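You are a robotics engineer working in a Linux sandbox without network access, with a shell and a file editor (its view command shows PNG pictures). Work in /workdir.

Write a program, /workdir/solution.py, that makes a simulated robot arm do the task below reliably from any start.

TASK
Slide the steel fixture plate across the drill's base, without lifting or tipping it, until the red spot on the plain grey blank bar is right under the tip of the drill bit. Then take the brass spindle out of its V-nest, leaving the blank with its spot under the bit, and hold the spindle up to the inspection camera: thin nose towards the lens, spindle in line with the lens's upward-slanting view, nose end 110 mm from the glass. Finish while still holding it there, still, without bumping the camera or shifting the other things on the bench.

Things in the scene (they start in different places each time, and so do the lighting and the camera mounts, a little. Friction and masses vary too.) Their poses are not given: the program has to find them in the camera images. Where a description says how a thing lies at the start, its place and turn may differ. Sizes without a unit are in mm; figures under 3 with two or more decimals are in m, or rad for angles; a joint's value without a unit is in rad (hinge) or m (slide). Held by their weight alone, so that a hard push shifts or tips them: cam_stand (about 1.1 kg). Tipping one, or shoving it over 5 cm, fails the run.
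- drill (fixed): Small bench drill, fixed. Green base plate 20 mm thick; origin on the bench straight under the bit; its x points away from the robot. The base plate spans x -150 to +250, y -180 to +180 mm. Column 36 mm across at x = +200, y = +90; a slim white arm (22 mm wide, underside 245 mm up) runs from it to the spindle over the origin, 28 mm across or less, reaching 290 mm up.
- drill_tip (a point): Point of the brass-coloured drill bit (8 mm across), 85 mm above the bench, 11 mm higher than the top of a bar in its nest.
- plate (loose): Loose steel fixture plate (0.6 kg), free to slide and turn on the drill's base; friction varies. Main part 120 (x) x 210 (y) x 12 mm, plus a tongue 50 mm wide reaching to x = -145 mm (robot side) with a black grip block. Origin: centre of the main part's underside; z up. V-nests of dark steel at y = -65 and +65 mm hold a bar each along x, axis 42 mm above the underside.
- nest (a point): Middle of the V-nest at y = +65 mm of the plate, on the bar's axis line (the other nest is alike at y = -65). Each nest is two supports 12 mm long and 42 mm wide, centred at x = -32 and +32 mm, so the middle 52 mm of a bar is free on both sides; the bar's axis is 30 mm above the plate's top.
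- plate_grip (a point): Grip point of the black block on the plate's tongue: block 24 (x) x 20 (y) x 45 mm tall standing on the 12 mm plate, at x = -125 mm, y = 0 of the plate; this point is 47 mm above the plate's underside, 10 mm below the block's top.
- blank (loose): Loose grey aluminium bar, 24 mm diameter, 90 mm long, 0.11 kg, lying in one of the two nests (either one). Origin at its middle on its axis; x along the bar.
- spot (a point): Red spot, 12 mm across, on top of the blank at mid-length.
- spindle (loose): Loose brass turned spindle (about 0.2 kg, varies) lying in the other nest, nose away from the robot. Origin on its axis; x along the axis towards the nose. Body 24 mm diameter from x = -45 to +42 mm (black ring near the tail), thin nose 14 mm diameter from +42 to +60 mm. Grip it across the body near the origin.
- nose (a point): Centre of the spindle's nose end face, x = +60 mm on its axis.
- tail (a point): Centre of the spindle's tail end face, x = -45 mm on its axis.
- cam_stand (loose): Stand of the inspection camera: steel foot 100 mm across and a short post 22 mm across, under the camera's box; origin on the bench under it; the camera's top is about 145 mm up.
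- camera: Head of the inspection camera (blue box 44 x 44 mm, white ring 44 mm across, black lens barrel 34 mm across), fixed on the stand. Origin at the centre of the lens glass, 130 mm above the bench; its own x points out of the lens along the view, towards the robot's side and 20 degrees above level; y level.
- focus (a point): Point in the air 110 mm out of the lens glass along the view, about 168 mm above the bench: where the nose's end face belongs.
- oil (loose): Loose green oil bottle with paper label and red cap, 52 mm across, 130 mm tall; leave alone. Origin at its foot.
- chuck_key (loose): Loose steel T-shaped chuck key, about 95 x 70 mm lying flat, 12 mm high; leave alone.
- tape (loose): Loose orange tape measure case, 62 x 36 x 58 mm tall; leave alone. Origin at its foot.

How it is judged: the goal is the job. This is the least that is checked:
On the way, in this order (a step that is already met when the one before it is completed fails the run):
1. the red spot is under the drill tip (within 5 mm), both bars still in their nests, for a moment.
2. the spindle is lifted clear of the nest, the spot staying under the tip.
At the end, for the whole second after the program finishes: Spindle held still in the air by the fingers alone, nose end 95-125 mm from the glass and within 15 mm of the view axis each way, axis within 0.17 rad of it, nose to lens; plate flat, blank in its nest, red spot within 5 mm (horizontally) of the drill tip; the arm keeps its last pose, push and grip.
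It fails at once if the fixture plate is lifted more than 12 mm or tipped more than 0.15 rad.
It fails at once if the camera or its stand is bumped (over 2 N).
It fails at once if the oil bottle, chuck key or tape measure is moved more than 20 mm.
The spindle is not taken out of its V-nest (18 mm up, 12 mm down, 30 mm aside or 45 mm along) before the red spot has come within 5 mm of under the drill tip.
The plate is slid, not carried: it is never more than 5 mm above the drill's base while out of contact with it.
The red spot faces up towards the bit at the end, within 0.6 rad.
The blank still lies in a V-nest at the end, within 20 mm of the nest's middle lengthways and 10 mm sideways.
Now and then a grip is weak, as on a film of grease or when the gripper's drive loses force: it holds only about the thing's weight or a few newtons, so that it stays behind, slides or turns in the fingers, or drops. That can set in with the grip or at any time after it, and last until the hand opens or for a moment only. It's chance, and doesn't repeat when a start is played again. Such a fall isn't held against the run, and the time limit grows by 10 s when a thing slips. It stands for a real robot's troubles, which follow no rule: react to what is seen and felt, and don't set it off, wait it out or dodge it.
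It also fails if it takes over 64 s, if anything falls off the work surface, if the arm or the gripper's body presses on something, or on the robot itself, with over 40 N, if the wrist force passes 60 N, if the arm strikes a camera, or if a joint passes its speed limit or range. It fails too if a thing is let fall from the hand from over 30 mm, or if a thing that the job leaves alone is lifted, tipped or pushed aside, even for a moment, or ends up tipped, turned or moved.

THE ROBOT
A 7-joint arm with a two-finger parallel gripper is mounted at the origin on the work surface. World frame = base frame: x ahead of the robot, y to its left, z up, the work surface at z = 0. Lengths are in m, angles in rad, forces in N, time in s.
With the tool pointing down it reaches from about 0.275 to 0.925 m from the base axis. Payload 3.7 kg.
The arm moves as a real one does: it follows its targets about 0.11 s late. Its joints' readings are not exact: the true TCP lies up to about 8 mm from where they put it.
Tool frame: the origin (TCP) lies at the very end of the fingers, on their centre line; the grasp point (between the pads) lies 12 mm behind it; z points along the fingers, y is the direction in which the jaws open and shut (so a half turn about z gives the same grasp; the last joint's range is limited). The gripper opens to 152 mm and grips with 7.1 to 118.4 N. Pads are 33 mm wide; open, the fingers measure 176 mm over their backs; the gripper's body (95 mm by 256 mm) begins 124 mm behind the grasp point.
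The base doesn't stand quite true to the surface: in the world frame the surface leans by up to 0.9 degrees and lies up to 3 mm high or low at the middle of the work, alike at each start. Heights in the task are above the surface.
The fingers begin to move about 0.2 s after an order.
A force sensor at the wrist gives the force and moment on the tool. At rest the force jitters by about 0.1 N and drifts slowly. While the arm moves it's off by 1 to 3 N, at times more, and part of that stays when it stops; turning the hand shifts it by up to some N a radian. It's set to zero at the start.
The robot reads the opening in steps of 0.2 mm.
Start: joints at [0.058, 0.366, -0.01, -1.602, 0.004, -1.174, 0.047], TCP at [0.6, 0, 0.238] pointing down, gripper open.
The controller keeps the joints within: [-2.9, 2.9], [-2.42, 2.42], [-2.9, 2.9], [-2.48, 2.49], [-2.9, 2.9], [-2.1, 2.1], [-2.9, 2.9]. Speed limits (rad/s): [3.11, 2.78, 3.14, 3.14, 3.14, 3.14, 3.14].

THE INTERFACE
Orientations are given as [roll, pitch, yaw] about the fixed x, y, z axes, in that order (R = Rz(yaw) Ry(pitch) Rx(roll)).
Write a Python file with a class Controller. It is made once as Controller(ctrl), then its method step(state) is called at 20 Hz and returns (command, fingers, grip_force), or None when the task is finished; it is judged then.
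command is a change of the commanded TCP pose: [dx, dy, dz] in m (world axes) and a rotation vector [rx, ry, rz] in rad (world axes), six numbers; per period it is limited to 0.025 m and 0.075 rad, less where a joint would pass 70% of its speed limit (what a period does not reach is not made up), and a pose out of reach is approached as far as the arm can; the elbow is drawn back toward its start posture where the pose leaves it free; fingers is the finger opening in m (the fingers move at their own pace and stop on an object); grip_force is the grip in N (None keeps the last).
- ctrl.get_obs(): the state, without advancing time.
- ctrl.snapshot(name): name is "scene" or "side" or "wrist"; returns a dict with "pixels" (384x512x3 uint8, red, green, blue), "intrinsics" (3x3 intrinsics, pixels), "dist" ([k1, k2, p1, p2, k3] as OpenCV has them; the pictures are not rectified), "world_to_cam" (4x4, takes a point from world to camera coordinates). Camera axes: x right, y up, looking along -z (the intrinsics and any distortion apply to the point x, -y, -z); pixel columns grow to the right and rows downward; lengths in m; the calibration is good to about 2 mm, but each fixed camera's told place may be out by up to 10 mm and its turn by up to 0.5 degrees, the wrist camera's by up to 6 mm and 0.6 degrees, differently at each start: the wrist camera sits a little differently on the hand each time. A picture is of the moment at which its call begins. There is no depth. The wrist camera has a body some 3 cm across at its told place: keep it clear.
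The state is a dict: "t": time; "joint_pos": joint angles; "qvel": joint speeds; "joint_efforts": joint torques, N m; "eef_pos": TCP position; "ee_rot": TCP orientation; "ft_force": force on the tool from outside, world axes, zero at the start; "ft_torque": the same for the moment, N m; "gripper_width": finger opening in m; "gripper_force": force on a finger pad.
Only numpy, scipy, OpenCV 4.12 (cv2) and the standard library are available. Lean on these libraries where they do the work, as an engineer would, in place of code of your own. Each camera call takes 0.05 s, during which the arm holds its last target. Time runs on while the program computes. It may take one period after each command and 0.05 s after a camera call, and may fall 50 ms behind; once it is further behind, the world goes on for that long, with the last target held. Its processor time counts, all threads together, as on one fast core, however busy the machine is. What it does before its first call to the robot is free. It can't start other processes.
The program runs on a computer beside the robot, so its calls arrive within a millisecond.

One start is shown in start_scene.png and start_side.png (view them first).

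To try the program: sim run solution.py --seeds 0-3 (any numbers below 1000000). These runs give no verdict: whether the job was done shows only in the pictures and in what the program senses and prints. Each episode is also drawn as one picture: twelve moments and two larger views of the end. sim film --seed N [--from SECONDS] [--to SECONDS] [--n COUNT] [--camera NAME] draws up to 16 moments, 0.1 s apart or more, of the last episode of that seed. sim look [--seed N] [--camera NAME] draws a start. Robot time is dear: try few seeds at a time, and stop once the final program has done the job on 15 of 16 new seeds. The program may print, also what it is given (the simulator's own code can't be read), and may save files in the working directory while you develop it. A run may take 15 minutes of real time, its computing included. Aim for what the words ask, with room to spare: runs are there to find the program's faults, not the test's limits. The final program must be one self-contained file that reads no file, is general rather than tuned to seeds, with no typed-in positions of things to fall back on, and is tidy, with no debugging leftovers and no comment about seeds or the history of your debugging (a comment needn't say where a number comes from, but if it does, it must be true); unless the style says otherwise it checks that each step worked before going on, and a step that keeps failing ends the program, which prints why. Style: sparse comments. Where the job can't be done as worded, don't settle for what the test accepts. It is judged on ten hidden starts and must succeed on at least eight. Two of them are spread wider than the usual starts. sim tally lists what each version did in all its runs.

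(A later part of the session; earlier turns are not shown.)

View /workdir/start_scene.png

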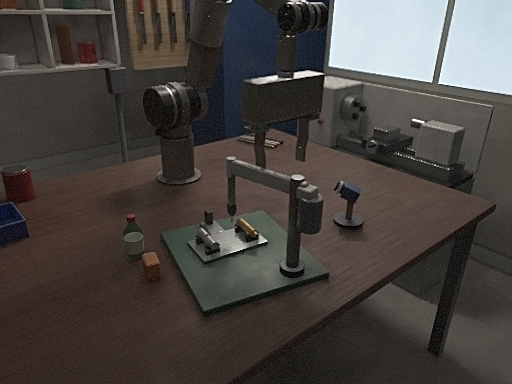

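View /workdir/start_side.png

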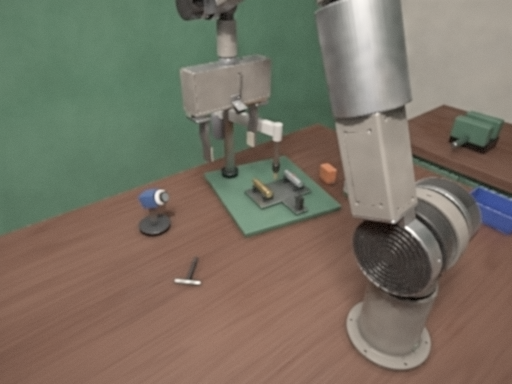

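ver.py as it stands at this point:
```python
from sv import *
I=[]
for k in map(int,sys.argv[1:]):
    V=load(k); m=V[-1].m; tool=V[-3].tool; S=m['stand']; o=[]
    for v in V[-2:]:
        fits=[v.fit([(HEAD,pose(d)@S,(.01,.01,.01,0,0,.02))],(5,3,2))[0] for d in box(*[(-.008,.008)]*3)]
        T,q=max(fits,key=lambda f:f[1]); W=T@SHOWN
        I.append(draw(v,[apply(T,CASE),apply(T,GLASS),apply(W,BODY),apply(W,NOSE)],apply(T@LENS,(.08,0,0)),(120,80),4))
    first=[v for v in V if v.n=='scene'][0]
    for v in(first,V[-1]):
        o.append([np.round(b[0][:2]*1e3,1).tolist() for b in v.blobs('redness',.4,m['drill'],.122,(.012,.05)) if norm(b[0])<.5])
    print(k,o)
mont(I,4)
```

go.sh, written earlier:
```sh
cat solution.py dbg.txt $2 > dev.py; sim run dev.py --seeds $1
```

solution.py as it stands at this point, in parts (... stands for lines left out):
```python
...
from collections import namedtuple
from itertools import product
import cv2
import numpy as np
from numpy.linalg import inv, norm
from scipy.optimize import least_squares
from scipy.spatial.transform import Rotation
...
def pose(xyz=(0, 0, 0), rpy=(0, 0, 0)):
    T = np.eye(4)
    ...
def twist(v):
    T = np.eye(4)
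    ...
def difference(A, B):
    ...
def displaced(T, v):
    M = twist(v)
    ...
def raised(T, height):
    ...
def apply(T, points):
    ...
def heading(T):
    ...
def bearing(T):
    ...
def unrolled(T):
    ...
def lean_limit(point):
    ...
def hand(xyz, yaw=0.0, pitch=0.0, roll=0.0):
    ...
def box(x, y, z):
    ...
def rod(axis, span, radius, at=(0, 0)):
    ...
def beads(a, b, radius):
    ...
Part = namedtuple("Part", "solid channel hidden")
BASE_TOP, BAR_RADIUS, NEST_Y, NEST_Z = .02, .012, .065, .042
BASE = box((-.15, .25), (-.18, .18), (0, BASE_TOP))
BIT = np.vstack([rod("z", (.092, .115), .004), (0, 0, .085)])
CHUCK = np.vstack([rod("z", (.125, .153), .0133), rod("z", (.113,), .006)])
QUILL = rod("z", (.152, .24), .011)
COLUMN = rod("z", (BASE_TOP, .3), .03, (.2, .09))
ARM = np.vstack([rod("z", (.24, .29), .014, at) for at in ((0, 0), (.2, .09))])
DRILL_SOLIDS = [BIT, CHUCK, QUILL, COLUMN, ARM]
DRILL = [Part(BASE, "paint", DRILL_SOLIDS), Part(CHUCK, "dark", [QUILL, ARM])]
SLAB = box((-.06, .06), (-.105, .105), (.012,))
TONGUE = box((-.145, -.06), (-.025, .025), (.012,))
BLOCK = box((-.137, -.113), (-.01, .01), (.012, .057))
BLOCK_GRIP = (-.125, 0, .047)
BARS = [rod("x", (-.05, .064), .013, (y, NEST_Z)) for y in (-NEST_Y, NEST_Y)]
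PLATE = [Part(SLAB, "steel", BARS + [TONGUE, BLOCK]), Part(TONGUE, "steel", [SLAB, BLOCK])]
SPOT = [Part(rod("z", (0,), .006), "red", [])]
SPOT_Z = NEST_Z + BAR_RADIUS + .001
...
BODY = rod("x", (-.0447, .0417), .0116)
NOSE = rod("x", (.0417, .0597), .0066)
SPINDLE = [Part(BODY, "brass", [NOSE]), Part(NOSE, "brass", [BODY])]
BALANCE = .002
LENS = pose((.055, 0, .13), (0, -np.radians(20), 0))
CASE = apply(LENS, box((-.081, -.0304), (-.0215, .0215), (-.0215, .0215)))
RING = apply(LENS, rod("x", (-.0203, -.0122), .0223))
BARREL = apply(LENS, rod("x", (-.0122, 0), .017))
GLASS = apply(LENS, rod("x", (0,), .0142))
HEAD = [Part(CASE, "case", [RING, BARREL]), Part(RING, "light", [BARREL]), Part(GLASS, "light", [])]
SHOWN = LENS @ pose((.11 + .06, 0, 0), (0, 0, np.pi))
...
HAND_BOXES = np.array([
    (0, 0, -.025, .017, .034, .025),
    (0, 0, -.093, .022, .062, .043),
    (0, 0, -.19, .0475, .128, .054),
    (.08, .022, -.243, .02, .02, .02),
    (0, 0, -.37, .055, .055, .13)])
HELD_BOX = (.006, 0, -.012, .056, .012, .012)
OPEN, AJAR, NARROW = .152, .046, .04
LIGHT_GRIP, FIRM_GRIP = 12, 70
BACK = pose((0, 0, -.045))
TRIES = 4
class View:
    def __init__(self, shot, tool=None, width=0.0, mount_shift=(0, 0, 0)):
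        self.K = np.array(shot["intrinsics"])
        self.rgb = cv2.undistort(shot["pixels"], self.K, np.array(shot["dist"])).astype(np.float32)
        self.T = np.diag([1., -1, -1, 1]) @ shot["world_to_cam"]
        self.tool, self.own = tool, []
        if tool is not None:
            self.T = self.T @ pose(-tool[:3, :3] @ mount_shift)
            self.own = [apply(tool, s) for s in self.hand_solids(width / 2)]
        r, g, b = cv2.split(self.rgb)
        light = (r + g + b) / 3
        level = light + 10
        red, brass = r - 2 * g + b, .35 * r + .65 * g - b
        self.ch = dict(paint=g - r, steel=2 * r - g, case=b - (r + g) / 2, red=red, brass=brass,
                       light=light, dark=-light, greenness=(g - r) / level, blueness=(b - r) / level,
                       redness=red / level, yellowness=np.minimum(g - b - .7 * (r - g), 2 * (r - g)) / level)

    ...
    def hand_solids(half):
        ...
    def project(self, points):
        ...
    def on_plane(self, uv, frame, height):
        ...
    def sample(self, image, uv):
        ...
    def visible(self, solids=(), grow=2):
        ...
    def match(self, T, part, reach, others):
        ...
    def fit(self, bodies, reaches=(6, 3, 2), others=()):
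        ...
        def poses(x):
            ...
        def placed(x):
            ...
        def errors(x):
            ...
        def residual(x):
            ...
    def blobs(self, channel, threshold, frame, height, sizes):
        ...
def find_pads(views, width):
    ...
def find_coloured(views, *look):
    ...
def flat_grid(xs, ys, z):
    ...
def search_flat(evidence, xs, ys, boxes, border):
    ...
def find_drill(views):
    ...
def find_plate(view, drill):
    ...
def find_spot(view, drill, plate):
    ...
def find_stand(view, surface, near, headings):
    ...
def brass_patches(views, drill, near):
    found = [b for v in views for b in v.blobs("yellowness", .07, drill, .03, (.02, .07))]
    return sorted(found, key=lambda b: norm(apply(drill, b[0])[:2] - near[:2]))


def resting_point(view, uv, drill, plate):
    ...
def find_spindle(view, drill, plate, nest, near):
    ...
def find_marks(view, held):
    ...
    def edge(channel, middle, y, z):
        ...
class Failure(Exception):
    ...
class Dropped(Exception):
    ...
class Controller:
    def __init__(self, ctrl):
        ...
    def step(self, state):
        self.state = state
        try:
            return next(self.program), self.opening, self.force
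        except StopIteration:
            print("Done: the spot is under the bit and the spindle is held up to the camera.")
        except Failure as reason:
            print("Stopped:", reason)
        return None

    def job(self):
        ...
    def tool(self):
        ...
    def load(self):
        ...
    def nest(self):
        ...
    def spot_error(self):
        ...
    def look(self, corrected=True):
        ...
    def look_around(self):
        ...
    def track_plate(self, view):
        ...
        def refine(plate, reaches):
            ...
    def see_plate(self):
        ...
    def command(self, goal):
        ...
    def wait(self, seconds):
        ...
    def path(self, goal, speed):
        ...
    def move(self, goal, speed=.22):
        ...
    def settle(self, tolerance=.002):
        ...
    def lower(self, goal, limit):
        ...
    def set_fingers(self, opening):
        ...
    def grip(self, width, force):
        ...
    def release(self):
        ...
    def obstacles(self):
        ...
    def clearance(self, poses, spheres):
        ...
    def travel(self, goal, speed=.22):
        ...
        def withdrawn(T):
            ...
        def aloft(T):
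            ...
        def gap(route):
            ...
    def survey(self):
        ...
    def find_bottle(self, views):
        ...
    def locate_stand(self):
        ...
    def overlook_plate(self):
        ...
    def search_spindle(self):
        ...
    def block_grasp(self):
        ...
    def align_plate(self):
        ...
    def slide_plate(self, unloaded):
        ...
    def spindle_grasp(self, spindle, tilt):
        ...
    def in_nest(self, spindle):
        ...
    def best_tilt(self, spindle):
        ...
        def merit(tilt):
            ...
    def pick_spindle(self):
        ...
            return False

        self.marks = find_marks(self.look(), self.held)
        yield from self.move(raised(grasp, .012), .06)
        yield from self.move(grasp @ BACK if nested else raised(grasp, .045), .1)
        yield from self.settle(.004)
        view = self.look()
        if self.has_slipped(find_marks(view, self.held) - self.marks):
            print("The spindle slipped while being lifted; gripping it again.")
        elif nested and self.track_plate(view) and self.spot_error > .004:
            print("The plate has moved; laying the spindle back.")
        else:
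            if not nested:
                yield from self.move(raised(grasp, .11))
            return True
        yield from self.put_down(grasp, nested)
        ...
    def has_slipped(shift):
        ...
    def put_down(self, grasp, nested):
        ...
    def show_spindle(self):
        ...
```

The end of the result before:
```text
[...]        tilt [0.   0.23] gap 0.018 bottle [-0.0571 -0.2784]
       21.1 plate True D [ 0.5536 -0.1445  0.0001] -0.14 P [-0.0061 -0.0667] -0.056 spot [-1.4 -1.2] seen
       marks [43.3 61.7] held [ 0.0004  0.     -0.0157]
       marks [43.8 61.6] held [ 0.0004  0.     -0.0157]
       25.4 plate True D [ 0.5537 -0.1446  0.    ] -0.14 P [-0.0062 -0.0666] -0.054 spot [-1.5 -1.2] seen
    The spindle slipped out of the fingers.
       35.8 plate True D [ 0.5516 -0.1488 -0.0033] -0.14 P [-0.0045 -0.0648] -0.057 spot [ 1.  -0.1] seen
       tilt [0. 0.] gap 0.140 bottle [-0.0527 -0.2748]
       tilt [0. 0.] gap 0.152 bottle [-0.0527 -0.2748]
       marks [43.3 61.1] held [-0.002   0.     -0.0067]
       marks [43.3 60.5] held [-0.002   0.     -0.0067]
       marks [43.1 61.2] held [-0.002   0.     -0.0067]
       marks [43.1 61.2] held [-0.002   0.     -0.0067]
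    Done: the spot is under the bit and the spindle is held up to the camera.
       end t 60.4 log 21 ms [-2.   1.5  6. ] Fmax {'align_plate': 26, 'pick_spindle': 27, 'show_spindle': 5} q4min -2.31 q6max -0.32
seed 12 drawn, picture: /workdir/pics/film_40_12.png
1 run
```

```bash
cd /workdir && python3 - <<'E'
import pickle,numpy as np
np.set_printoptions(precision=4,suppress=True,linewidth=200)
sh,log=pickle.load(open('d/r021.pkl','rb'))
for st,T,w,o,f in log:
    if st['t']>36 and np.linalg.norm(st['ft_force'])>7: print('%.2f'%st['t'],w[1:],np.array(st['eef_pos']),T[:3,3],np.round(st['ft_force'],1),round(st['gripper_width'],4),f)
E
python3 ver.py 21
```

View /workdir/m.png

```text
40.78 ['pick_spindle', 'grip', 'wait', 'command'] [ 0.3943  0.1404 -0.0004] [ 0.3948  0.1405 -0.0004] [-1.9  1.   7.4] 0.0238 70
40.83 ['pick_spindle', 'grip', 'wait', 'command'] [ 0.3943  0.1403 -0.0004] [ 0.3948  0.1405 -0.0004] [-2.7  1.3 11.6] 0.0231 70
40.88 ['pick_spindle', 'grip', 'wait', 'command'] [ 0.3943  0.1403 -0.0004] [ 0.3948  0.1405 -0.0004] [-3.2  1.4 13.7] 0.0231 70
40.93 ['pick_spindle', 'grip', 'wait', 'command'] [ 0.3943  0.1403 -0.0004] [ 0.3948  0.1405 -0.0004] [-3.9  1.5 16.1] 0.0231 70
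40.98 ['pick_spindle', 'grip', 'wait', 'command'] [ 0.3943  0.1403 -0.0005] [ 0.3948  0.1405 -0.0004] [-4.   1.6 18.4] 0.0231 70
41.03 ['pick_spindle', 'grip', 'wait', 'command'] [ 0.3943  0.1403 -0.0005] [ 0.3948  0.1405 -0.0004] [-4.4  1.7 20.8] 0.0231 70
41.08 ['pick_spindle', 'move', 'command'] [ 0.3943  0.1403 -0.0005] [0.3948 0.1405 0.0001] [-4.9  1.7 22.9] 0.0231 70
41.13 ['pick_spindle', 'move', 'command'] [ 0.3943  0.1403 -0.0005] [0.3948 0.1405 0.0027] [-5.5  1.8 25.1] 0.0231 70
41.18 ['pick_spindle', 'move', 'command'] [ 0.3943  0.1403 -0.0005] [0.3948 0.1405 0.0071] [-6.2  2.7 25.7] 0.0231 70
21 [[[-54.6, -276.7]], [[-54.8, -276.5]]]
```

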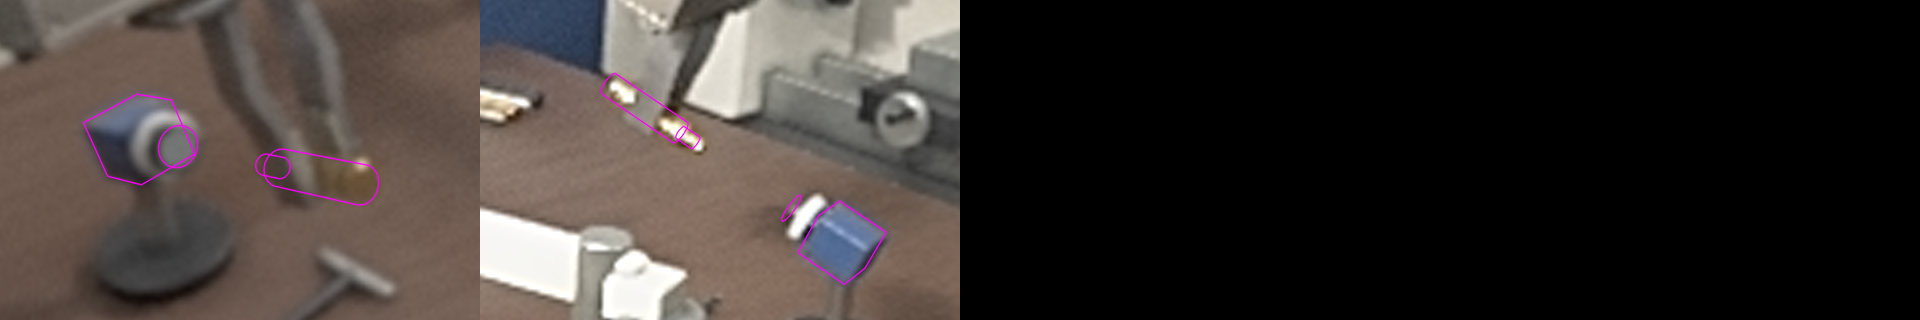

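```bash
cd /workdir && python3 - <<'E'
import pickle,numpy as np,glob
np.set_printoptions(precision=1,suppress=True,linewidth=200)
for f in sorted(glob.glob('d/r*.pkl')):
    try: sh,log=pickle.load(open(f,'rb'))
    except Exception as e: print(f,e); continue
    out=[]
    for name in ('slide_plate','show_spindle'):
        g=np.array([(l[0]['gripper_force'],l[4],l[0]['gripper_width']*1e3) for l in log if len(l)>4 and name in l[2] and l[3]==0 and 'put_down' not in l[2]])
        out.append((name,None) if not len(g) else (name,g[0,1],np.percentile(g[:,0],[0,5,50,100]),g[:,2].min().round(1),g[:,2].max().round(1)))
    print(f,*out[0],*out[1])
E
sim tally | tail -30
```

```text
d/r000.pkl slide_plate 50.0 [49.9 49.9 50.  50. ] 19.7 19.9 show_spindle None
d/r001.pkl slide_plate 16.0 [16. 16. 16. 16.] 19.9 19.9 show_spindle 70.0 [70. 70. 70. 70.] 23.1 23.1
d/r002.pkl slide_plate 16.0 [16. 16. 16. 16.] 19.9 19.9 show_spindle None
d/r003.pkl slide_plate 16.0 [16. 16. 16. 16.] 19.9 19.9 show_spindle None
d/r004.pkl slide_plate 16.0 [16. 16. 16. 16.] 19.9 20.1 show_spindle 70.0 [70. 70. 70. 70.] 23.1 23.1
d/r005.pkl slide_plate 16.0 [16. 16. 16. 16.] 19.9 20.1 show_spindle 70.0 [70. 70. 70. 70.] 22.9 22.9
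d/r006.pkl slide_plate 16.0 [16. 16. 16. 16.] 19.9 19.9 show_spindle 70.0 [70. 70. 70. 70.] 23.1 23.1
d/r007.pkl slide_plate 16.0 [16. 16. 16. 16.] 19.9 20.3 show_spindle 70.0 [70. 70. 70. 70.] 23.1 23.1
d/r008.pkl slide_plate 16.0 [16. 16. 16. 16.] 19.9 20.1 show_spindle 70.0 [70. 70. 70. 70.] 23.1 23.1
d/r009.pkl slide_plate 16.0 [15.9 15.9 16.  16.1] 19.9 20.1 show_spindle 70.0 [70. 70. 70. 70.] 23.1 23.1
d/r010.pkl slide_plate 16.0 [16.  16.  16.  16.1] 19.9 20.3 show_spindle 70.0 [70. 70. 70. 70.] 23.1 23.1
d/r011.pkl slide_plate 16.0 [16. 16. 16. 16.] 19.9 20.1 show_spindle 70.0 [70. 70. 70. 70.] 23.1 23.1
d/r012.pkl slide_plate 16.0 [16. 16. 16. 16.] 19.9 20.1 show_spindle 70.0 [70. 70. 70. 70.] 23.1 23.1
d/r013.pkl slide_plate 16.0 [16. 16. 16. 16.] 19.9 20.1 show_spindle 70.0 [70. 70. 70. 70.] 23.1 23.1
d/r014.pkl slide_plate 12.0 [12. 12. 12. 12.] 19.9 20.1 show_spindle 70.0 [ 0.  0. 70. 70.] 23.1 30.0
d/r015.pkl slide_plate 12.0 [12. 12. 12. 12.] 19.9 20.1 show_spindle 70.0 [ 0.  0. 70. 70.] 23.1 30.0
d/r016.pkl slide_plate 12.0 [12. 12. 12. 12.] 19.9 20.1 show_spindle 70.0 [ 0.  0. 70. 70.] 23.1 30.0
d/r017.pkl slide_plate 12.0 [12. 12. 12. 12.] 19.9 20.5 show_spindle 70.0 [ 0.   0.  69.9 70. ] 23.1 30.0
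d/r018.pkl slide_plate 12.0 [11.9 11.9 12.  12.1] 19.9 20.1 show_spindle 70.0 [70. 70. 70. 70.] 23.1 23.1
d/r019.pkl slide_plate 12.0 [12. 12. 12. 12.] 19.9 20.1 show_spindle 70.0 [70. 70. 70. 70.] 23.1 23.1
d/r020.pkl slide_plate 12.0 [12. 12. 12. 12.] 19.9 20.1 show_spindle 70.0 [ 0. 63. 70. 70.] 23.1 30.0
d/r021.pkl slide_plate 12.0 [12. 12. 12. 12.] 19.9 21.1 show_spindle 70.0 [70. 70. 70. 70.] 23.1 23.1
versions 1-7: 21 runs
version 8, dev.py: 2 runs, on seeds 4,7; peak wrist force 29 N, highest fall 0 mm, largest shift of a thing to be left alone 0 mm
version 9, dev.py: 6 runs, on seeds 10-15; peak wrist force 35 N, highest fall 0 mm, largest shift of a thing to be left alone 0 mm
version 10, dev.py: 1 runs, on seeds 13; peak wrist force 23 N, highest fall 144 mm, largest shift of a thing to be left alone 0 mm
version 11, dev.py: 1 runs, on seeds 15; peak wrist force 4 N, highest fall 91 mm, largest shift of a thing to be left alone 0 mm
version 12, dev.py: 1 runs, on seeds 11; peak wrist force 39 N, highest fall 0 mm, largest shift of a thing to be left alone 0 mm
version 13, dev.py: 1 runs, on seeds 13; peak wrist force 23 N, highest fall 119 mm, largest shift of a thing to be left alone 0 mm
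version 14, dev.py: 1 runs, on seeds 15; peak wrist force 22 N, highest fall 70 mm, largest shift of a thing to be left alone 0 mm
version 15, dev.py: 1 runs, on seeds 11; peak wrist force 22 N, highest fall 0 mm, largest shift of a thing to be left alone 0 mm
version 16, dev.py: 1 runs, on seeds 16; peak wrist force 8 N, highest fall 0 mm, largest shift of a thing to be left alone 0 mm
version 17, dev.py: 2 runs, on seeds 12; peak wrist force 62 N, highest fall 21 mm, largest shift of a thing to be left alone 0 mm
version 18, dev.py: 1 runs, on seeds 17; peak wrist force 26 N, highest fall 28 mm, largest shift of a thing to be left alone 0 mm
version 19, dev.py: 1 runs, on seeds 12; peak wrist force 26 N, highest fall 21 mm, largest shift of a thing to be left alone 0 mm
The program as it stands hasn't run.
```

```bash
cd /workdir && cat > ed.py <<'E'
s=open('solution.py').read()
def rep(a,b):
    global s
    assert s.count(a)==1,a
    s=s.replace(a,b)
rep('''        if self.has_slipped(find_marks(view, self.held) - self.marks):
            print("The spindle slipped while being lifted; gripping it again.")
''','''        if self.has_slipped(find_marks(view, self.held) - self.marks) or self.state["gripper_force"] < FIRM_GRIP / 2:
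            print("The spindle is not held firmly; gripping it again.")
''')
rep('''            print("Done: the spot is under the bit and the spindle is held up to the camera.")
''','''            print(f"Done: spindle held up to the camera; spot last seen {1000 * self.spot_error:.1f} mm from the bit.")
''')
open('solution.py','w').write(s)
E
python3 ed.py; awk 'length>120' solution.py; python3 - <<'E'
import ast,re
s=open('/workdir/solution.py').read()
t=ast.parse(s)
names=set()
for n in ast.walk(t):
    if isinstance(n,(ast.FunctionDef,ast.ClassDef)): names.add(n.name)
    if isinstance(n,ast.Name) and isinstance(n.ctx,ast.Store): names.add(n.id)
print([n for n in names if len(re.findall(r'\b'+n+r'\b',s))<2])
for c in ('paint','steel','case','red','brass','light','dark','greenness','blueness','redness','yellowness'): print(c,s.count('"%s"'%c),end='; ')
E
sim run solution.py --seeds 100-103
```

```text
['Controller']
paint 1; steel 2; case 1; red 2; brass 3; light 3; dark 1; greenness 2; blueness 2; redness 1; yellowness 1; seed 100: ran (44.97 s, 0.27 s of it while the program computed)
  peaks (forces smoothed over 0.04 s; joint_speed as a share of its limit): {'wrist_N': 27.25, 'joint_speed': 0.41}
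  printed:
    The spot is 5.2 mm off; gripping the plate again.
    The spot is 2.5 mm off; gripping the plate again.
    Done: spindle held up to the camera; spot last seen 1.8 mm from the bit.
seed 101: ran (31.77 s, 0.37 s of it while the program computed)
  peaks (forces smoothed over 0.04 s; joint_speed as a share of its limit): {'wrist_N': 24.65, 'joint_speed': 0.41}
  printed:
    Done: spindle held up to the camera; spot last seen 0.8 mm from the bit.
seed 102: ran (38.39 s, 0.34 s of it while the program computed)
  peaks (forces smoothed over 0.04 s; joint_speed as a share of its limit): {'wrist_N': 19.2, 'joint_speed': 0.41}
  printed:
    The spot is 4.1 mm off; gripping the plate again.
    Done: spindle held up to the camera; spot last seen 1.4 mm from the bit.
seed 103: ran (31.97 s, 0.32 s of it while the program computed)
  peaks (forces smoothed over 0.04 s; joint_speed as a share of its limit): {'wrist_N': 4.62, 'joint_speed': 0.69}
  printed:
    Done: spindle held up to the camera; spot last seen 1.1 mm from the bit.
seed 100 drawn, picture: /workdir/pics/film_44_100.png
seed 101 drawn, picture: /workdir/pics/film_44_101.png
seed 102 drawn, picture: /workdir/pics/film_44_102.png
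seed 103 drawn, picture: /workdir/pics/film_44_103.png
4 run
```

View /workdir/pics/film_44_100.png

View /workdir/pics/film_44_103.png

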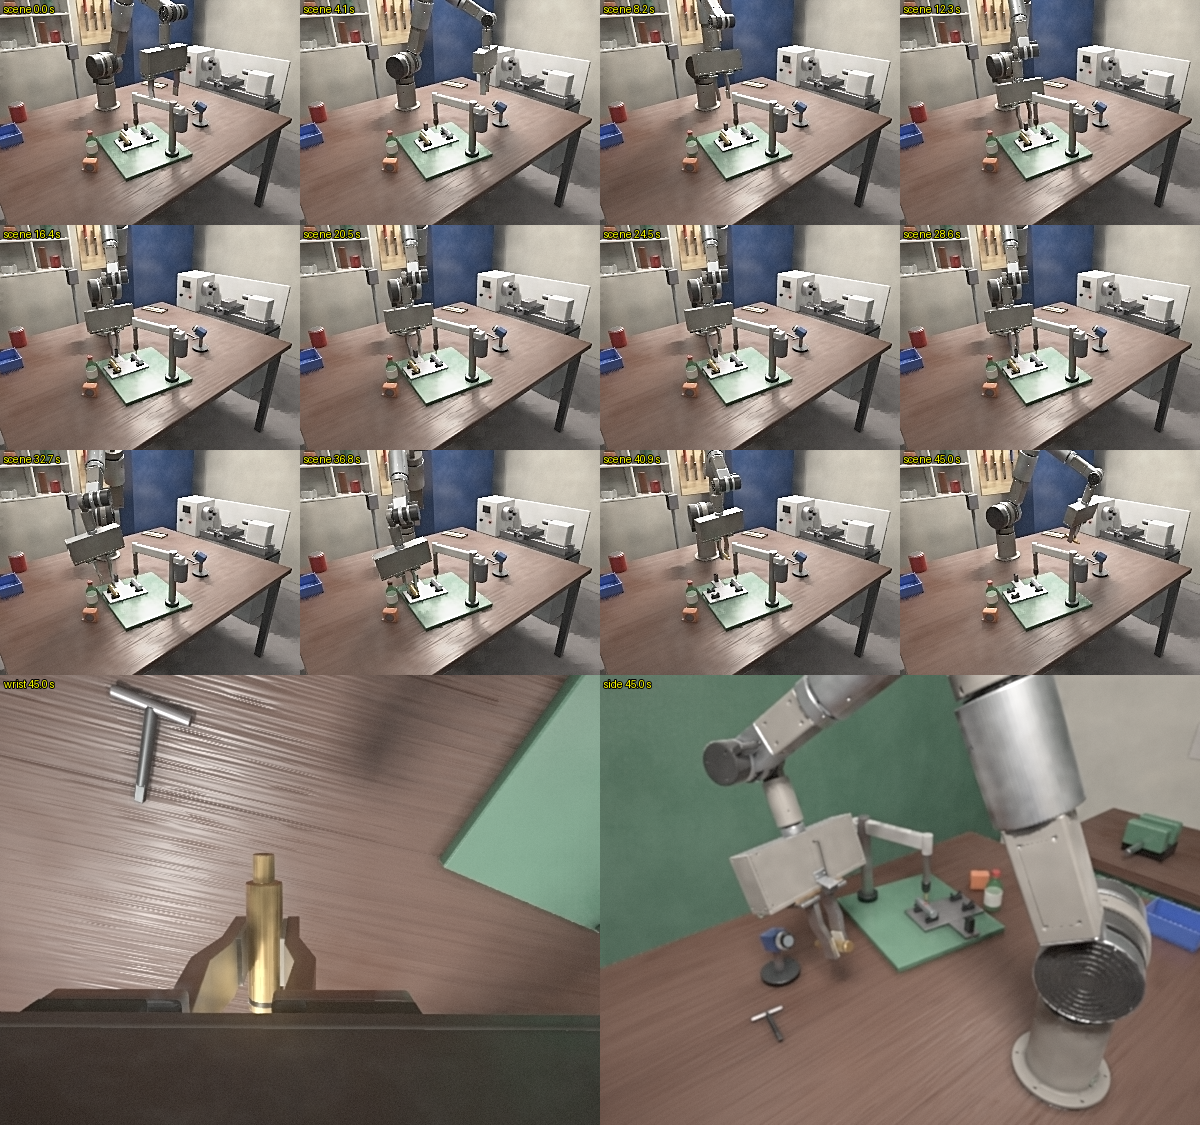

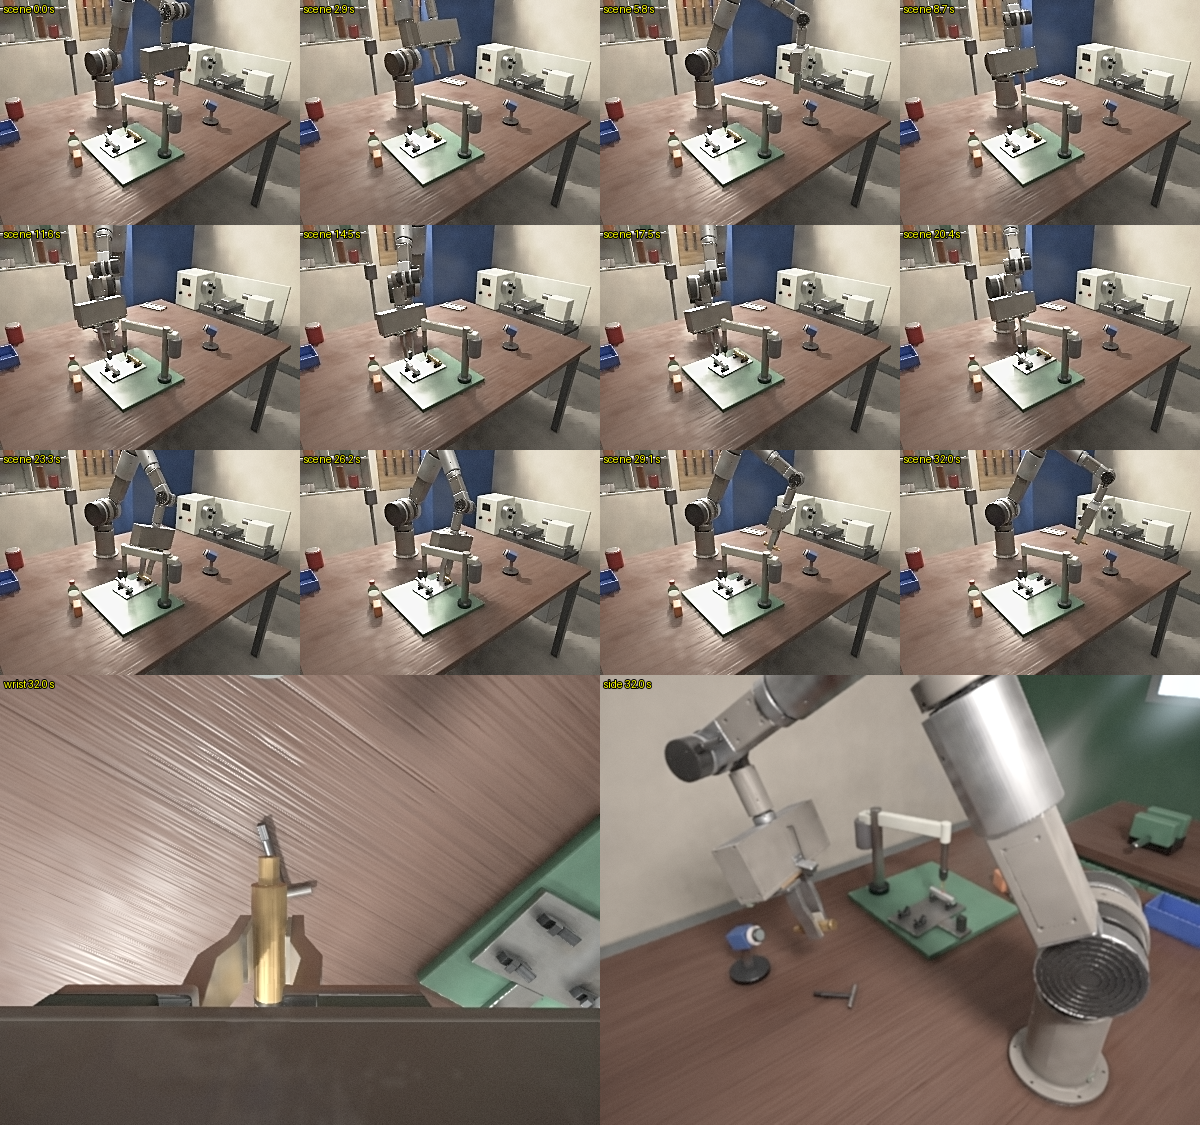

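```bash
cd /workdir && sh go.sh 100; sh go.sh 103; cat tr.py
```

```text
seed 100: ran (31.28 s, 0.28 s of it while the program computed)
  peaks (forces smoothed over 0.04 s; joint_speed as a share of its limit): {'wrist_N': 26.1, 'joint_speed': 0.41}
  printed:
       stand [ 0.6246  0.2842 -0.0029] -2.922 q 0.96
       stand [ 0.6245  0.2843 -0.0026] -2.921 q 0.96
       9.0 plate True D [ 0.5442 -0.1494 -0.0003] -0.19 P [ 0.0105 -0.0081] 0.005 spot [11.4 57.4] seen
       10.1 plate True D [ 0.5446 -0.1483 -0.0007] -0.18 P [ 0.0106 -0.0084] 0.008 spot [11.4 57.8] seen
       18.0 plate True D [ 0.545  -0.1486 -0.001 ] -0.18 P [ 0.0005 -0.0666] 0.023 spot [ 0.5 -0.4] seen
       tilt [0.   0.18] gap 0.013 bottle [-0.0277 -0.2404]
       20.5 plate True D [ 0.5437 -0.1479 -0.    ] -0.18 P [-0.     -0.0656] 0.018 spot [ 0.3 -0.9] seen
       marks [42.3 60.3] held [-0.001   0.     -0.0157]
       marks [42.6 60.8] held [-0.001   0.     -0.0157]
       24.8 plate True D [ 0.5438 -0.1478 -0.0003] -0.18 P [ 0.    -0.066] 0.015 spot [ 0.4 -1.2] seen
       marks [42.8 60.3] held [-0.001   0.     -0.0157]
       marks [42.8 60.3] held [-0.001   0.     -0.0157]
    Done: spindle held up to the camera; spot last seen 1.3 mm from the bit.
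       end t 29.8 log 22 ms [2.75 1.5  2.  ] Fmax {'align_plate': 27, 'pick_spindle': 15, 'show_spindle': 4} q4min -2.30 q6max -0.33
seed 100 drawn, picture: /workdir/pics/film_45_100.png
1 run
seed 103: ran (32.12 s, 0.28 s of it while the program computed)
  peaks (forces smoothed over 0.04 s; joint_speed as a share of its limit): {'wrist_N': 4.61, 'joint_speed': 0.69}
  printed:
       stand [ 0.6526  0.3542 -0.0038] -2.596 q 0.99
       stand [ 0.653   0.3544 -0.0046] -2.595 q 0.97
       10.0 plate True D [ 0.5355 -0.2055 -0.0011] -0.04 P [ 0.0142 -0.0219] 0.055 spot [ 18.7 -87. ] seen
       11.7 plate True D [ 0.5364 -0.2045 -0.001 ] -0.03 P [ 0.0137 -0.0224] 0.056 spot [ 18.  -87.8] seen
       20.5 plate True D [ 0.5363 -0.2049 -0.001 ] -0.04 P [-0.0079  0.0639] 0.103 spot [ 0.2 -0.9] seen
       tilt [ 0.  -0.3] gap 0.023 bottle [-0.0987 -0.2388]
       22.9 plate True D [ 0.5358 -0.2043  0.0018] -0.04 P [-0.0082  0.0634] 0.098 spot [-0.2 -0.5] seen
       marks [42.4 60.4] held [-0.0022  0.     -0.015 ]
       marks [42.4 60.5] held [-0.0022  0.     -0.015 ]
       27.8 plate True D [ 0.5361 -0.2045  0.0015] -0.03 P [-0.0083  0.0636] 0.095 spot [-0.6 -0.6] seen
       marks [42.4 60.5] held [-0.0022  0.     -0.015 ]
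       marks [42.4 60.7] held [-0.0022  0.     -0.015 ]
    Done: spindle held up to the camera; spot last seen 0.8 mm from the bit.
       end t 30.6 log 23 ms [ 2.   -1.75  1.75] Fmax {'align_plate': 5, 'pick_spindle': 4, 'show_spindle': 4} q4min -2.33 q6max -0.35
seed 103 drawn, picture: /workdir/pics/film_46_103.png
1 run
import pickle,sys
from solution import *
np.set_printoptions(precision=1,suppress=True,linewidth=200,floatmode='fixed')
sh,log=pickle.load(open(f'd/r{int(sys.argv[1]):03d}.pkl','rb')); a,b=map(float,sys.argv[2:4]); n=int(sys.argv[4]) if len(sys.argv)>4 else 1
for st,T,w,o,f in log[::n]:
    if a<=st['t']<=b:
        print('%.2f'%st['t'],T[:3,3]*1e3,'err',difference(T,pose(st['eef_pos'],st['ee_rot']))*1e3,'F',st['ft_force'],'M',st['ft_torque'],'w %.1f/%.1f g %.1f'%(st['gripper_width']*1e3,o*1e3,st['gripper_force']),'/'.join(w[-4:-1]))
```

```bash
cd /workdir && python3 tr.py 22 11 18.2 2; python3 - <<'E'
import pickle,numpy as np
np.set_printoptions(precision=2,suppress=True,linewidth=200)
from solution import *
sh,log=pickle.load(open('d/r023.pkl','rb'))
for st,T,w,o,f in log:
    if np.abs(st['qvel']).max()>1.6: print('%.2f'%st['t'],w[1:],np.array(st['qvel']),np.array(st['joint_pos']),difference(T,pose(st['eef_pos'],st['ee_rot'])))
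E
sim film --seed 100 --from 12 --to 13 --n 2 >/dev/null
```

```text
11.08 [ 430.7 -136.0   64.5] err [ 0.3 -0.4  8.3 -0.9 -0.7  0.3] F [-0.3  0.2  0.6] M [0.1 0.4 0.0] w 46.1/46.0 g 0.0 job/align_plate/lower
11.18 [ 430.8 -136.0   59.9] err [ 0.3 -0.3  7.5 -0.5 -0.7 -0.1] F [-0.3  0.2 -0.4] M [ 0.1  0.5 -0.0] w 46.1/46.0 g 0.0 job/align_plate/lower
11.28 [ 430.8 -136.0   56.2] err [ 0.3 -0.2  6.3 -0.3 -0.7 -0.3] F [-0.1  0.5 -0.2] M [0.1 0.5 0.0] w 46.1/46.0 g 0.0 job/align_plate/lower
11.38 [ 430.8 -136.0   53.5] err [ 0.3 -0.2  4.8 -0.2 -0.7 -0.3] F [0.4 0.1 0.3] M [ 0.1  0.5 -0.0] w 46.1/46.0 g 0.0 job/align_plate/lower
11.48 [ 430.8 -135.9   51.9] err [ 0.3 -0.1  3.3 -0.2 -0.8 -0.2] F [0.3 0.3 0.6] M [ 0.1  0.5 -0.0] w 46.1/46.0 g 0.0 job/align_plate/lower
11.58 [ 430.8 -135.9   51.2] err [ 0.3 -0.1  1.9 -0.2 -0.9 -0.1] F [ 0.1  0.2 -0.0] M [ 0.1  0.5 -0.0] w 46.1/46.0 g 0.0 job/align_plate/lower
11.68 [ 430.8 -135.9   51.1] err [ 0.4 -0.1  1.0 -0.2 -1.2 -0.0] F [-0.3  0.2 -0.2] M [ 0.1  0.5 -0.0] w 46.1/46.0 g 0.0 job/align_plate/lower
11.78 [ 430.8 -135.9   51.1] err [ 0.5 -0.0  0.8 -0.3 -1.4  0.0] F [-0.3  0.2  0.1] M [ 0.1  0.4 -0.0] w 46.1/46.0 g 0.0 job/align_plate/lower
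11.88 [ 430.8 -135.9   51.1] err [ 0.5 -0.0  0.7 -0.3 -1.6  0.1] F [-0.3  0.1 -0.1] M [ 0.1  0.5 -0.0] w 46.1/46.0 g 0.0 align_plate/settle/wait
11.98 [ 430.8 -135.9   51.1] err [ 0.5  0.1  0.7 -0.2 -1.5  0.2] F [-0.2  0.2  0.1] M [ 0.1  0.5 -0.0] w 46.1/46.0 g 0.0 align_plate/settle/wait
12.08 [ 430.8 -135.9   51.1] err [ 0.5  0.1  0.6 -0.0 -1.4  0.2] F [-0.4 -0.0 -0.1] M [ 0.1  0.4 -0.0] w 46.1/46.0 g 0.0 align_plate/settle/wait
12.18 [ 430.8 -135.9   51.1] err [ 0.5  0.2  0.6  0.1 -1.4  0.3] F [-0.3 -0.2  0.3] M [ 0.1  0.4 -0.0] w 46.1/41.0 g 0.0 align_plate/grip/wait
12.28 [ 430.8 -135.9   51.1] err [ 0.5  0.2  0.5  0.2 -1.4  0.3] F [-0.3  0.0  0.2] M [ 0.1  0.4 -0.0] w 46.1/36.0 g 0.0 align_plate/grip/wait
12.38 [ 430.8 -135.9   51.1] err [ 0.4  0.3  0.5  0.5 -1.3 -0.4] F [-0.1 -0.1  0.1] M [ 0.1  0.5 -0.0] w 44.5/31.0 g 0.0 align_plate/grip/wait
12.48 [ 430.8 -135.9   51.1] err [ 0.4  0.3  0.5  0.8 -1.4 -1.3] F [-0.3  0.2  0.2] M [ 0.1  0.5 -0.0] w 39.8/26.0 g 0.0 align_plate/grip/wait
12.58 [ 430.8 -135.9   51.1] err [ 0.4  0.4  0.4  1.0 -1.4 -1.9] F [-0.2  0.0  0.2] M [ 0.1  0.5 -0.0] w 34.9/21.0 g 0.0 align_plate/grip/wait
12.68 [ 430.8 -135.9   51.1] err [ 0.4  0.4  0.4  1.2 -1.3 -2.5] F [-0.2  0.1  0.1] M [ 0.1  0.5 -0.0] w 29.8/16.0 g 0.0 align_plate/grip/wait
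12.78 [ 430.8 -135.9   51.1] err [ 0.4  0.5  0.3  1.4 -1.3 -2.9] F [-0.2 -0.2  0.1] M [ 0.1  0.5 -0.0] w 25.0/11.0 g 0.0 align_plate/grip/wait
12.88 [ 430.8 -135.9   51.1] err [ 0.3  0.3  0.3  0.6 -0.9 -1.0] F [-0.5  0.4  1.8] M [0.3 0.4 0.3] w 20.1/0.0 g 10.5 align_plate/grip/wait
12.98 [ 430.8 -135.9   51.1] err [ 0.3  0.3  0.3  0.2 -0.6  0.1] F [-1.8  2.2  5.8] M [0.6 0.5 0.2] w 20.1/0.0 g 10.0 align_plate/grip/wait
13.08 [ 430.8 -135.9   51.1] err [ 0.3  0.3  0.3  0.2 -0.5  0.0] F [-2.9  2.9  9.7] M [0.8 0.6 0.3] w 19.9/0.0 g 12.0 align_plate/grip/wait
13.18 [ 430.8 -135.9   51.1] err [ 0.3  0.3  0.3  0.2 -0.4  0.2] F [-4.0  3.6 13.3] M [0.9 0.6 0.3] w 19.9/0.0 g 12.0 align_plate/grip/wait
13.28 [ 430.8 -135.9   51.1] err [ 0.3  0.3  0.3  0.3 -0.3 -0.1] F [-4.9  4.3 16.7] M [1.1 0.7 0.3] w 19.9/0.0 g 12.0 align_plate/grip/wait
13.43 [ 430.7 -136.2   51.7] err [ 0.4  0.5 -0.3  0.3 -0.2 -0.0] F [-6.3  5.2 21.3] M [1.3 0.8 0.4] w 19.9/0.0 g 12.0 job/align_plate/slide_plate
13.53 [ 430.4 -136.9   52.3] err [ 0.7  1.1 -0.9  0.0 -0.2  0.2] F [-3.4  5.6 16.5] M [1.4 0.3 0.4] w 20.1/0.0 g 12.0 job/align_plate/slide_plate
13.63 [ 430.0 -137.9   52.8] err [ 1.1  1.6 -1.4 -0.4 -0.3 -0.1] F [0.8 4.9 9.1] M [ 1.2 -0.3  0.5] w 20.1/0.0 g 12.0 job/align_plate/slide_plate
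13.73 [ 429.5 -139.3   53.1] err [ 1.3  1.8 -1.7 -0.8 -0.1 -1.8] F [0.6 3.4 8.4] M [ 0.9 -0.3  0.6] w 20.1/0.0 g 12.0 job/align_plate/slide_plate
13.88 [ 428.8 -141.0   53.2] err [ 1.8  2.3 -1.8 -0.8 -0.2 -2.2] F [ 0.3  7.7 21.6] M [ 1.8 -0.8  0.7] w 20.1/0.0 g 12.0 job/align_plate/slide_plate
13.98 [ 427.9 -143.2   53.2] err [ 2.5  3.2 -1.9 -1.2 -0.2 -1.1] F [ 0.6  8.7 25.9] M [ 2.1 -1.2  0.8] w 20.1/0.0 g 12.0 job/align_plate/slide_plate
14.08 [ 426.9 -145.7   53.2] err [ 3.0  3.6 -2.0 -1.8 -0.0 -0.1] F [ 1.6  8.3 23.0] M [ 1.9 -1.3  0.8] w 20.3/0.0 g 12.0 job/align_plate/slide_plate
14.18 [ 425.7 -148.5   53.3] err [ 3.4  3.7 -2.0 -2.6 -0.1  0.6] F [1.1 3.3 6.7] M [ 0.9 -0.2  0.5] w 20.3/0.0 g 12.0 job/align_plate/slide_plate
14.33 [ 424.5 -151.7   53.3] err [ 3.6  2.9 -1.9 -3.7 -0.2  0.6] F [0.4 3.4 4.4] M [ 1.0 -0.1  0.5] w 20.3/0.0 g 12.0 job/align_plate/slide_plate
14.43 [ 423.2 -155.0   53.2] err [ 3.4  3.4 -1.8 -4.5  0.3  2.8] F [ 2.1  0.4 -3.0] M [0.5 0.1 0.2] w 20.1/0.0 g 12.0 job/align_plate/slide_plate
14.53 [ 422.0 -158.3   53.1] err [ 1.9  3.6 -1.2 -4.0  2.0  4.1] F [ 0.3  0.2 -2.9] M [0.5 0.4 0.3] w 20.3/0.0 g 12.0 job/align_plate/slide_plate
14.63 [ 420.9 -161.6   53.1] err [ 1.5  4.1 -0.4 -2.3  1.1  2.2] F [ 0.4  1.4 -4.4] M [0.4 0.7 0.3] w 20.3/0.0 g 12.0 job/align_plate/slide_plate
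14.78 [ 419.7 -164.9   53.0] err [ 1.3  3.8  0.3 -1.1 -0.0  0.3] F [ 0.3  1.2 -4.5] M [0.3 0.9 0.2] w 20.1/0.0 g 12.0 job/align_plate/slide_plate
14.88 [ 418.6 -168.2   52.9] err [ 1.5  4.7  0.4 -0.7 -0.2  0.9] F [-0.0  1.8 -4.7] M [0.3 0.9 0.3] w 20.3/0.0 g 12.0 job/align_plate/slide_plate
14.98 [ 417.4 -171.5   52.9] err [ 1.5  4.9  0.5 -0.4 -0.3  0.5] F [-0.5  1.3 -5.2] M [0.2 1.0 0.2] w 20.3/0.0 g 12.0 job/align_plate/slide_plate
15.08 [ 416.3 -174.8   52.8] err [ 1.4  4.9  0.5 -0.2 -0.3  0.2] F [-0.5  0.5 -4.8] M [0.2 0.9 0.2] w 20.3/0.0 g 12.0 job/align_plate/slide_plate
15.23 [ 415.3 -177.7   52.7] err [ 0.8  3.9  0.4  0.0 -0.2 -0.5] F [ 0.4  0.6 -5.2] M [0.2 0.9 0.2] w 20.3/0.0 g 12.0 job/align_plate/slide_plate
15.33 [ 414.4 -180.2   52.6] err [0.6 4.2 0.3 0.2 0.1 0.2] F [ 0.6  1.3 -4.3] M [0.3 0.8 0.3] w 20.3/0.0 g 12.0 job/align_plate/slide_plate
15.43 [ 413.7 -182.3   52.6] err [ 0.2  3.8  0.3  0.3  0.3 -0.0] F [ 0.4  1.4 -4.3] M [0.3 0.8 0.2] w 20.3/0.0 g 12.0 job/align_plate/slide_plate
15.53 [ 413.2 -184.1   52.5] err [-0.4  3.3  0.2  0.5  0.6 -0.3] F [ 0.7  0.9 -4.3] M [0.3 0.7 0.2] w 20.3/0.0 g 12.0 job/align_plate/slide_plate
15.68 [ 412.9 -185.6   52.4] err [-1.0  2.6  0.1  0.7  0.9 -0.5] F [ 0.6  1.2 -3.8] M [0.3 0.6 0.2] w 20.3/0.0 g 12.0 job/align_plate/slide_plate
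15.78 [ 412.6 -186.9   52.3] err [-1.3  2.8  0.1  0.8  1.1 -0.0] F [ 0.6  0.9 -3.9] M [0.4 0.6 0.3] w 20.3/0.0 g 12.0 job/align_plate/slide_plate
15.88 [ 412.5 -188.0   52.2] err [-1.7  2.8  0.0  1.0  1.3  0.0] F [-0.4  2.1 -3.8] M [0.4 0.8 0.3] w 20.3/0.0 g 12.0 job/align_plate/slide_plate
15.98 [ 412.3 -188.9   52.1] err [-0.9  2.1  0.6  0.6  0.2 -0.2] F [-0.3  0.9 -4.4] M [0.3 0.9 0.2] w 20.1/0.0 g 12.0 job/align_plate/slide_plate
16.13 [ 411.9 -189.6   52.0] err [ 0.4  1.1  1.2 -0.1 -1.6 -0.4] F [-0.4  1.0 -4.7] M [0.2 1.1 0.1] w 20.1/0.0 g 12.0 job/align_plate/slide_plate
16.23 [ 411.4 -190.2   51.9] err [ 0.9  1.0  1.3 -0.3 -1.9 -0.0] F [-0.4  1.1 -4.9] M [0.2 1.1 0.2] w 20.1/0.0 g 12.0 job/align_plate/slide_plate
16.33 [ 410.8 -190.9   51.8] err [ 1.2  1.0  1.4 -0.3 -2.0  0.3] F [ 0.1  1.3 -4.6] M [0.2 1.0 0.2] w 20.3/0.0 g 12.0 job/align_plate/slide_plate
16.43 [ 410.3 -191.4   51.6] err [ 1.6  0.9  1.4 -0.3 -2.1  0.4] F [ 0.5  0.9 -4.5] M [0.2 0.9 0.2] w 20.3/0.0 g 12.0 job/align_plate/slide_plate
16.53 [ 409.7 -192.0   51.5] err [ 1.9  0.7  1.5 -0.3 -2.2  0.3] F [ 0.5  1.2 -4.7] M [0.2 0.9 0.2] w 20.3/0.0 g 12.0 job/align_plate/slide_plate
16.63 [ 409.4 -192.2   51.5] err [ 1.9  0.3  1.5 -0.3 -2.3  0.3] F [ 0.6  1.4 -4.6] M [0.2 0.9 0.2] w 20.3/46.0 g 12.0 release/set_fingers/wait
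16.73 [ 409.4 -192.2   51.5] err [ 1.7 -0.3  1.4 -0.3 -2.4  0.1] F [ 0.4  1.1 -4.9] M [0.2 0.9 0.2] w 20.3/46.0 g 12.0 release/set_fingers/wait
16.83 [ 409.4 -192.2   51.5] err [ 1.7 -0.4  1.4 -0.2 -2.3  0.0] F [ 0.4  1.2 -4.7] M [0.2 0.9 0.2] w 20.3/46.0 g 12.0 release/set_fingers/wait
16.93 [ 409.4 -192.2   51.5] err [ 1.8 -0.5  1.5 -0.3 -2.6 -0.2] F [0.7 0.7 0.8] M [0.1 0.4 0.0] w 34.1/46.0 g 0.0 release/set_fingers/wait
17.03 [ 409.4 -192.2   51.5] err [ 1.8 -0.5  1.5 -0.3 -2.6 -0.3] F [0.3 0.2 0.6] M [ 0.1  0.4 -0.0] w 44.5/46.0 g 0.0 release/set_fingers/wait
17.13 [ 409.4 -192.2   51.5] err [ 1.7 -0.6  1.5 -0.3 -2.5 -0.3] F [-0.0  0.4  0.4] M [ 0.1  0.5 -0.0] w 45.9/46.0 g 0.0 release/set_fingers/wait
17.23 [ 409.4 -192.2   51.9] err [ 1.7 -0.6  1.0 -0.3 -2.5 -0.4] F [-0.0  0.4  0.1] M [ 0.1  0.5 -0.0] w 45.9/46.0 g 0.0 job/align_plate/move
17.33 [ 409.4 -192.2   59.6] err [ 1.7 -0.6 -6.7 -0.3 -2.5 -0.4] F [0.2 0.2 0.3] M [ 0.1  0.4 -0.0] w 46.1/46.0 g 0.0 job/align_plate/move
17.43 [ 409.4 -192.2   76.5] err [  1.2   0.1 -22.4   2.0  -2.6  -5.1] F [ 2.0 -1.2 -1.4] M [ 0.0  0.2 -0.0] w 46.1/46.0 g 0.0 job/align_plate/move
17.53 [ 409.4 -192.2   93.3] err [ -4.0   3.0 -30.0   8.0   6.8  -6.0] F [-0.6 -0.1 -1.4] M [0.2 0.6 0.0] w 46.1/46.0 g 0.0 job/align_plate/move
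17.63 [ 409.4 -192.2  101.1] err [ -3.1   2.1 -19.8   6.4   3.2  -6.5] F [0.4 0.3 1.2] M [ 0.1  0.4 -0.0] w 46.1/46.0 g 0.0 job/align_plate/move
17.73 [ 409.4 -192.2  101.5] err [-1.3  1.2 -5.7  4.0 -2.9 -6.0] F [0.1 0.4 3.9] M [ 0.1  0.4 -0.0] w 46.1/46.0 g 0.0 align_plate/settle/wait
17.83 [ 409.4 -192.2  101.5] err [-0.5  0.6 -0.6  2.2 -3.9 -4.4] F [0.3 0.1 1.7] M [ 0.1  0.4 -0.0] w 46.1/46.0 g 0.0 align_plate/settle/wait
17.93 [ 409.4 -192.2  101.5] err [-0.5  0.4 -0.1  1.7 -2.1 -3.1] F [-0.0  0.2  0.1] M [ 0.1  0.5 -0.0] w 46.1/46.0 g 0.0 align_plate/settle/wait
18.08 [ 408.1 -193.6  102.1] err [ 1.3  1.5 -0.3 -4.0 -5.8 -2.2] F [-0.1  0.6  0.3] M [ 0.1  0.4 -0.0] w 46.1/46.0 g 0.0 pick_spindle/travel/move
18.18 [ 401.1 -200.6  105.6] err [  7.9   9.0  -3.3 -27.3 -23.6  -3.1] F [ 0.9  2.7 -0.4] M [0.4 0.3 0.0] w 46.1/46.0 g 0.0 pick_spindle/travel/move
20.82 ['pick_spindle', 'travel', 'move', 'command'] [ 1.11 -0.04 -0.35 -0.08 -1.15 -0.01  1.77] [-0.1   0.18 -0.2  -2.28  0.1  -0.5  -0.43] [ 0.01 -0.03 -0.01  0.08 -0.05 -0.  ]
20.88 ['pick_spindle', 'travel', 'move', 'command'] [ 1.33 -0.07 -0.39 -0.11 -1.29 -0.14  2.02] [-0.04  0.18 -0.21 -2.28  0.04 -0.5  -0.33] [ 0.02 -0.03 -0.01  0.1  -0.06 -0.  ]
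20.93 ['pick_spindle', 'travel', 'move', 'command'] [ 1.41 -0.07 -0.37 -0.11 -1.33 -0.27  2.12] [ 0.03  0.18 -0.23 -2.29 -0.03 -0.51 -0.23] [ 0.02 -0.03 -0.01  0.11 -0.07  0.  ]
20.98 ['pick_spindle', 'travel', 'move', 'command'] [ 1.42 -0.04 -0.31 -0.07 -1.32 -0.39  2.17] [ 0.1   0.18 -0.25 -2.29 -0.1  -0.53 -0.12] [ 0.02 -0.04 -0.01  0.12 -0.07  0.  ]
21.02 ['pick_spindle', 'travel', 'move', 'command'] [ 1.41 -0.01 -0.23 -0.04 -1.25 -0.53  2.18] [ 0.17  0.17 -0.26 -2.3  -0.16 -0.55 -0.01] [ 0.02 -0.03 -0.01  0.12 -0.07  0.  ]
21.07 ['pick_spindle', 'travel', 'move', 'command'] [ 1.35 -0.   -0.12  0.   -1.12 -0.65  2.04] [ 0.24  0.17 -0.27 -2.3  -0.22 -0.58  0.1 ] [ 0.02 -0.03 -0.01  0.11 -0.06  0.  ]
21.12 ['pick_spindle', 'travel', 'move', 'command'] [ 1.17 -0.   -0.    0.   -0.88 -0.68  1.73] [ 0.31  0.17 -0.28 -2.3  -0.27 -0.61  0.19] [ 0.02 -0.03 -0.01  0.1  -0.06  0.01]
```

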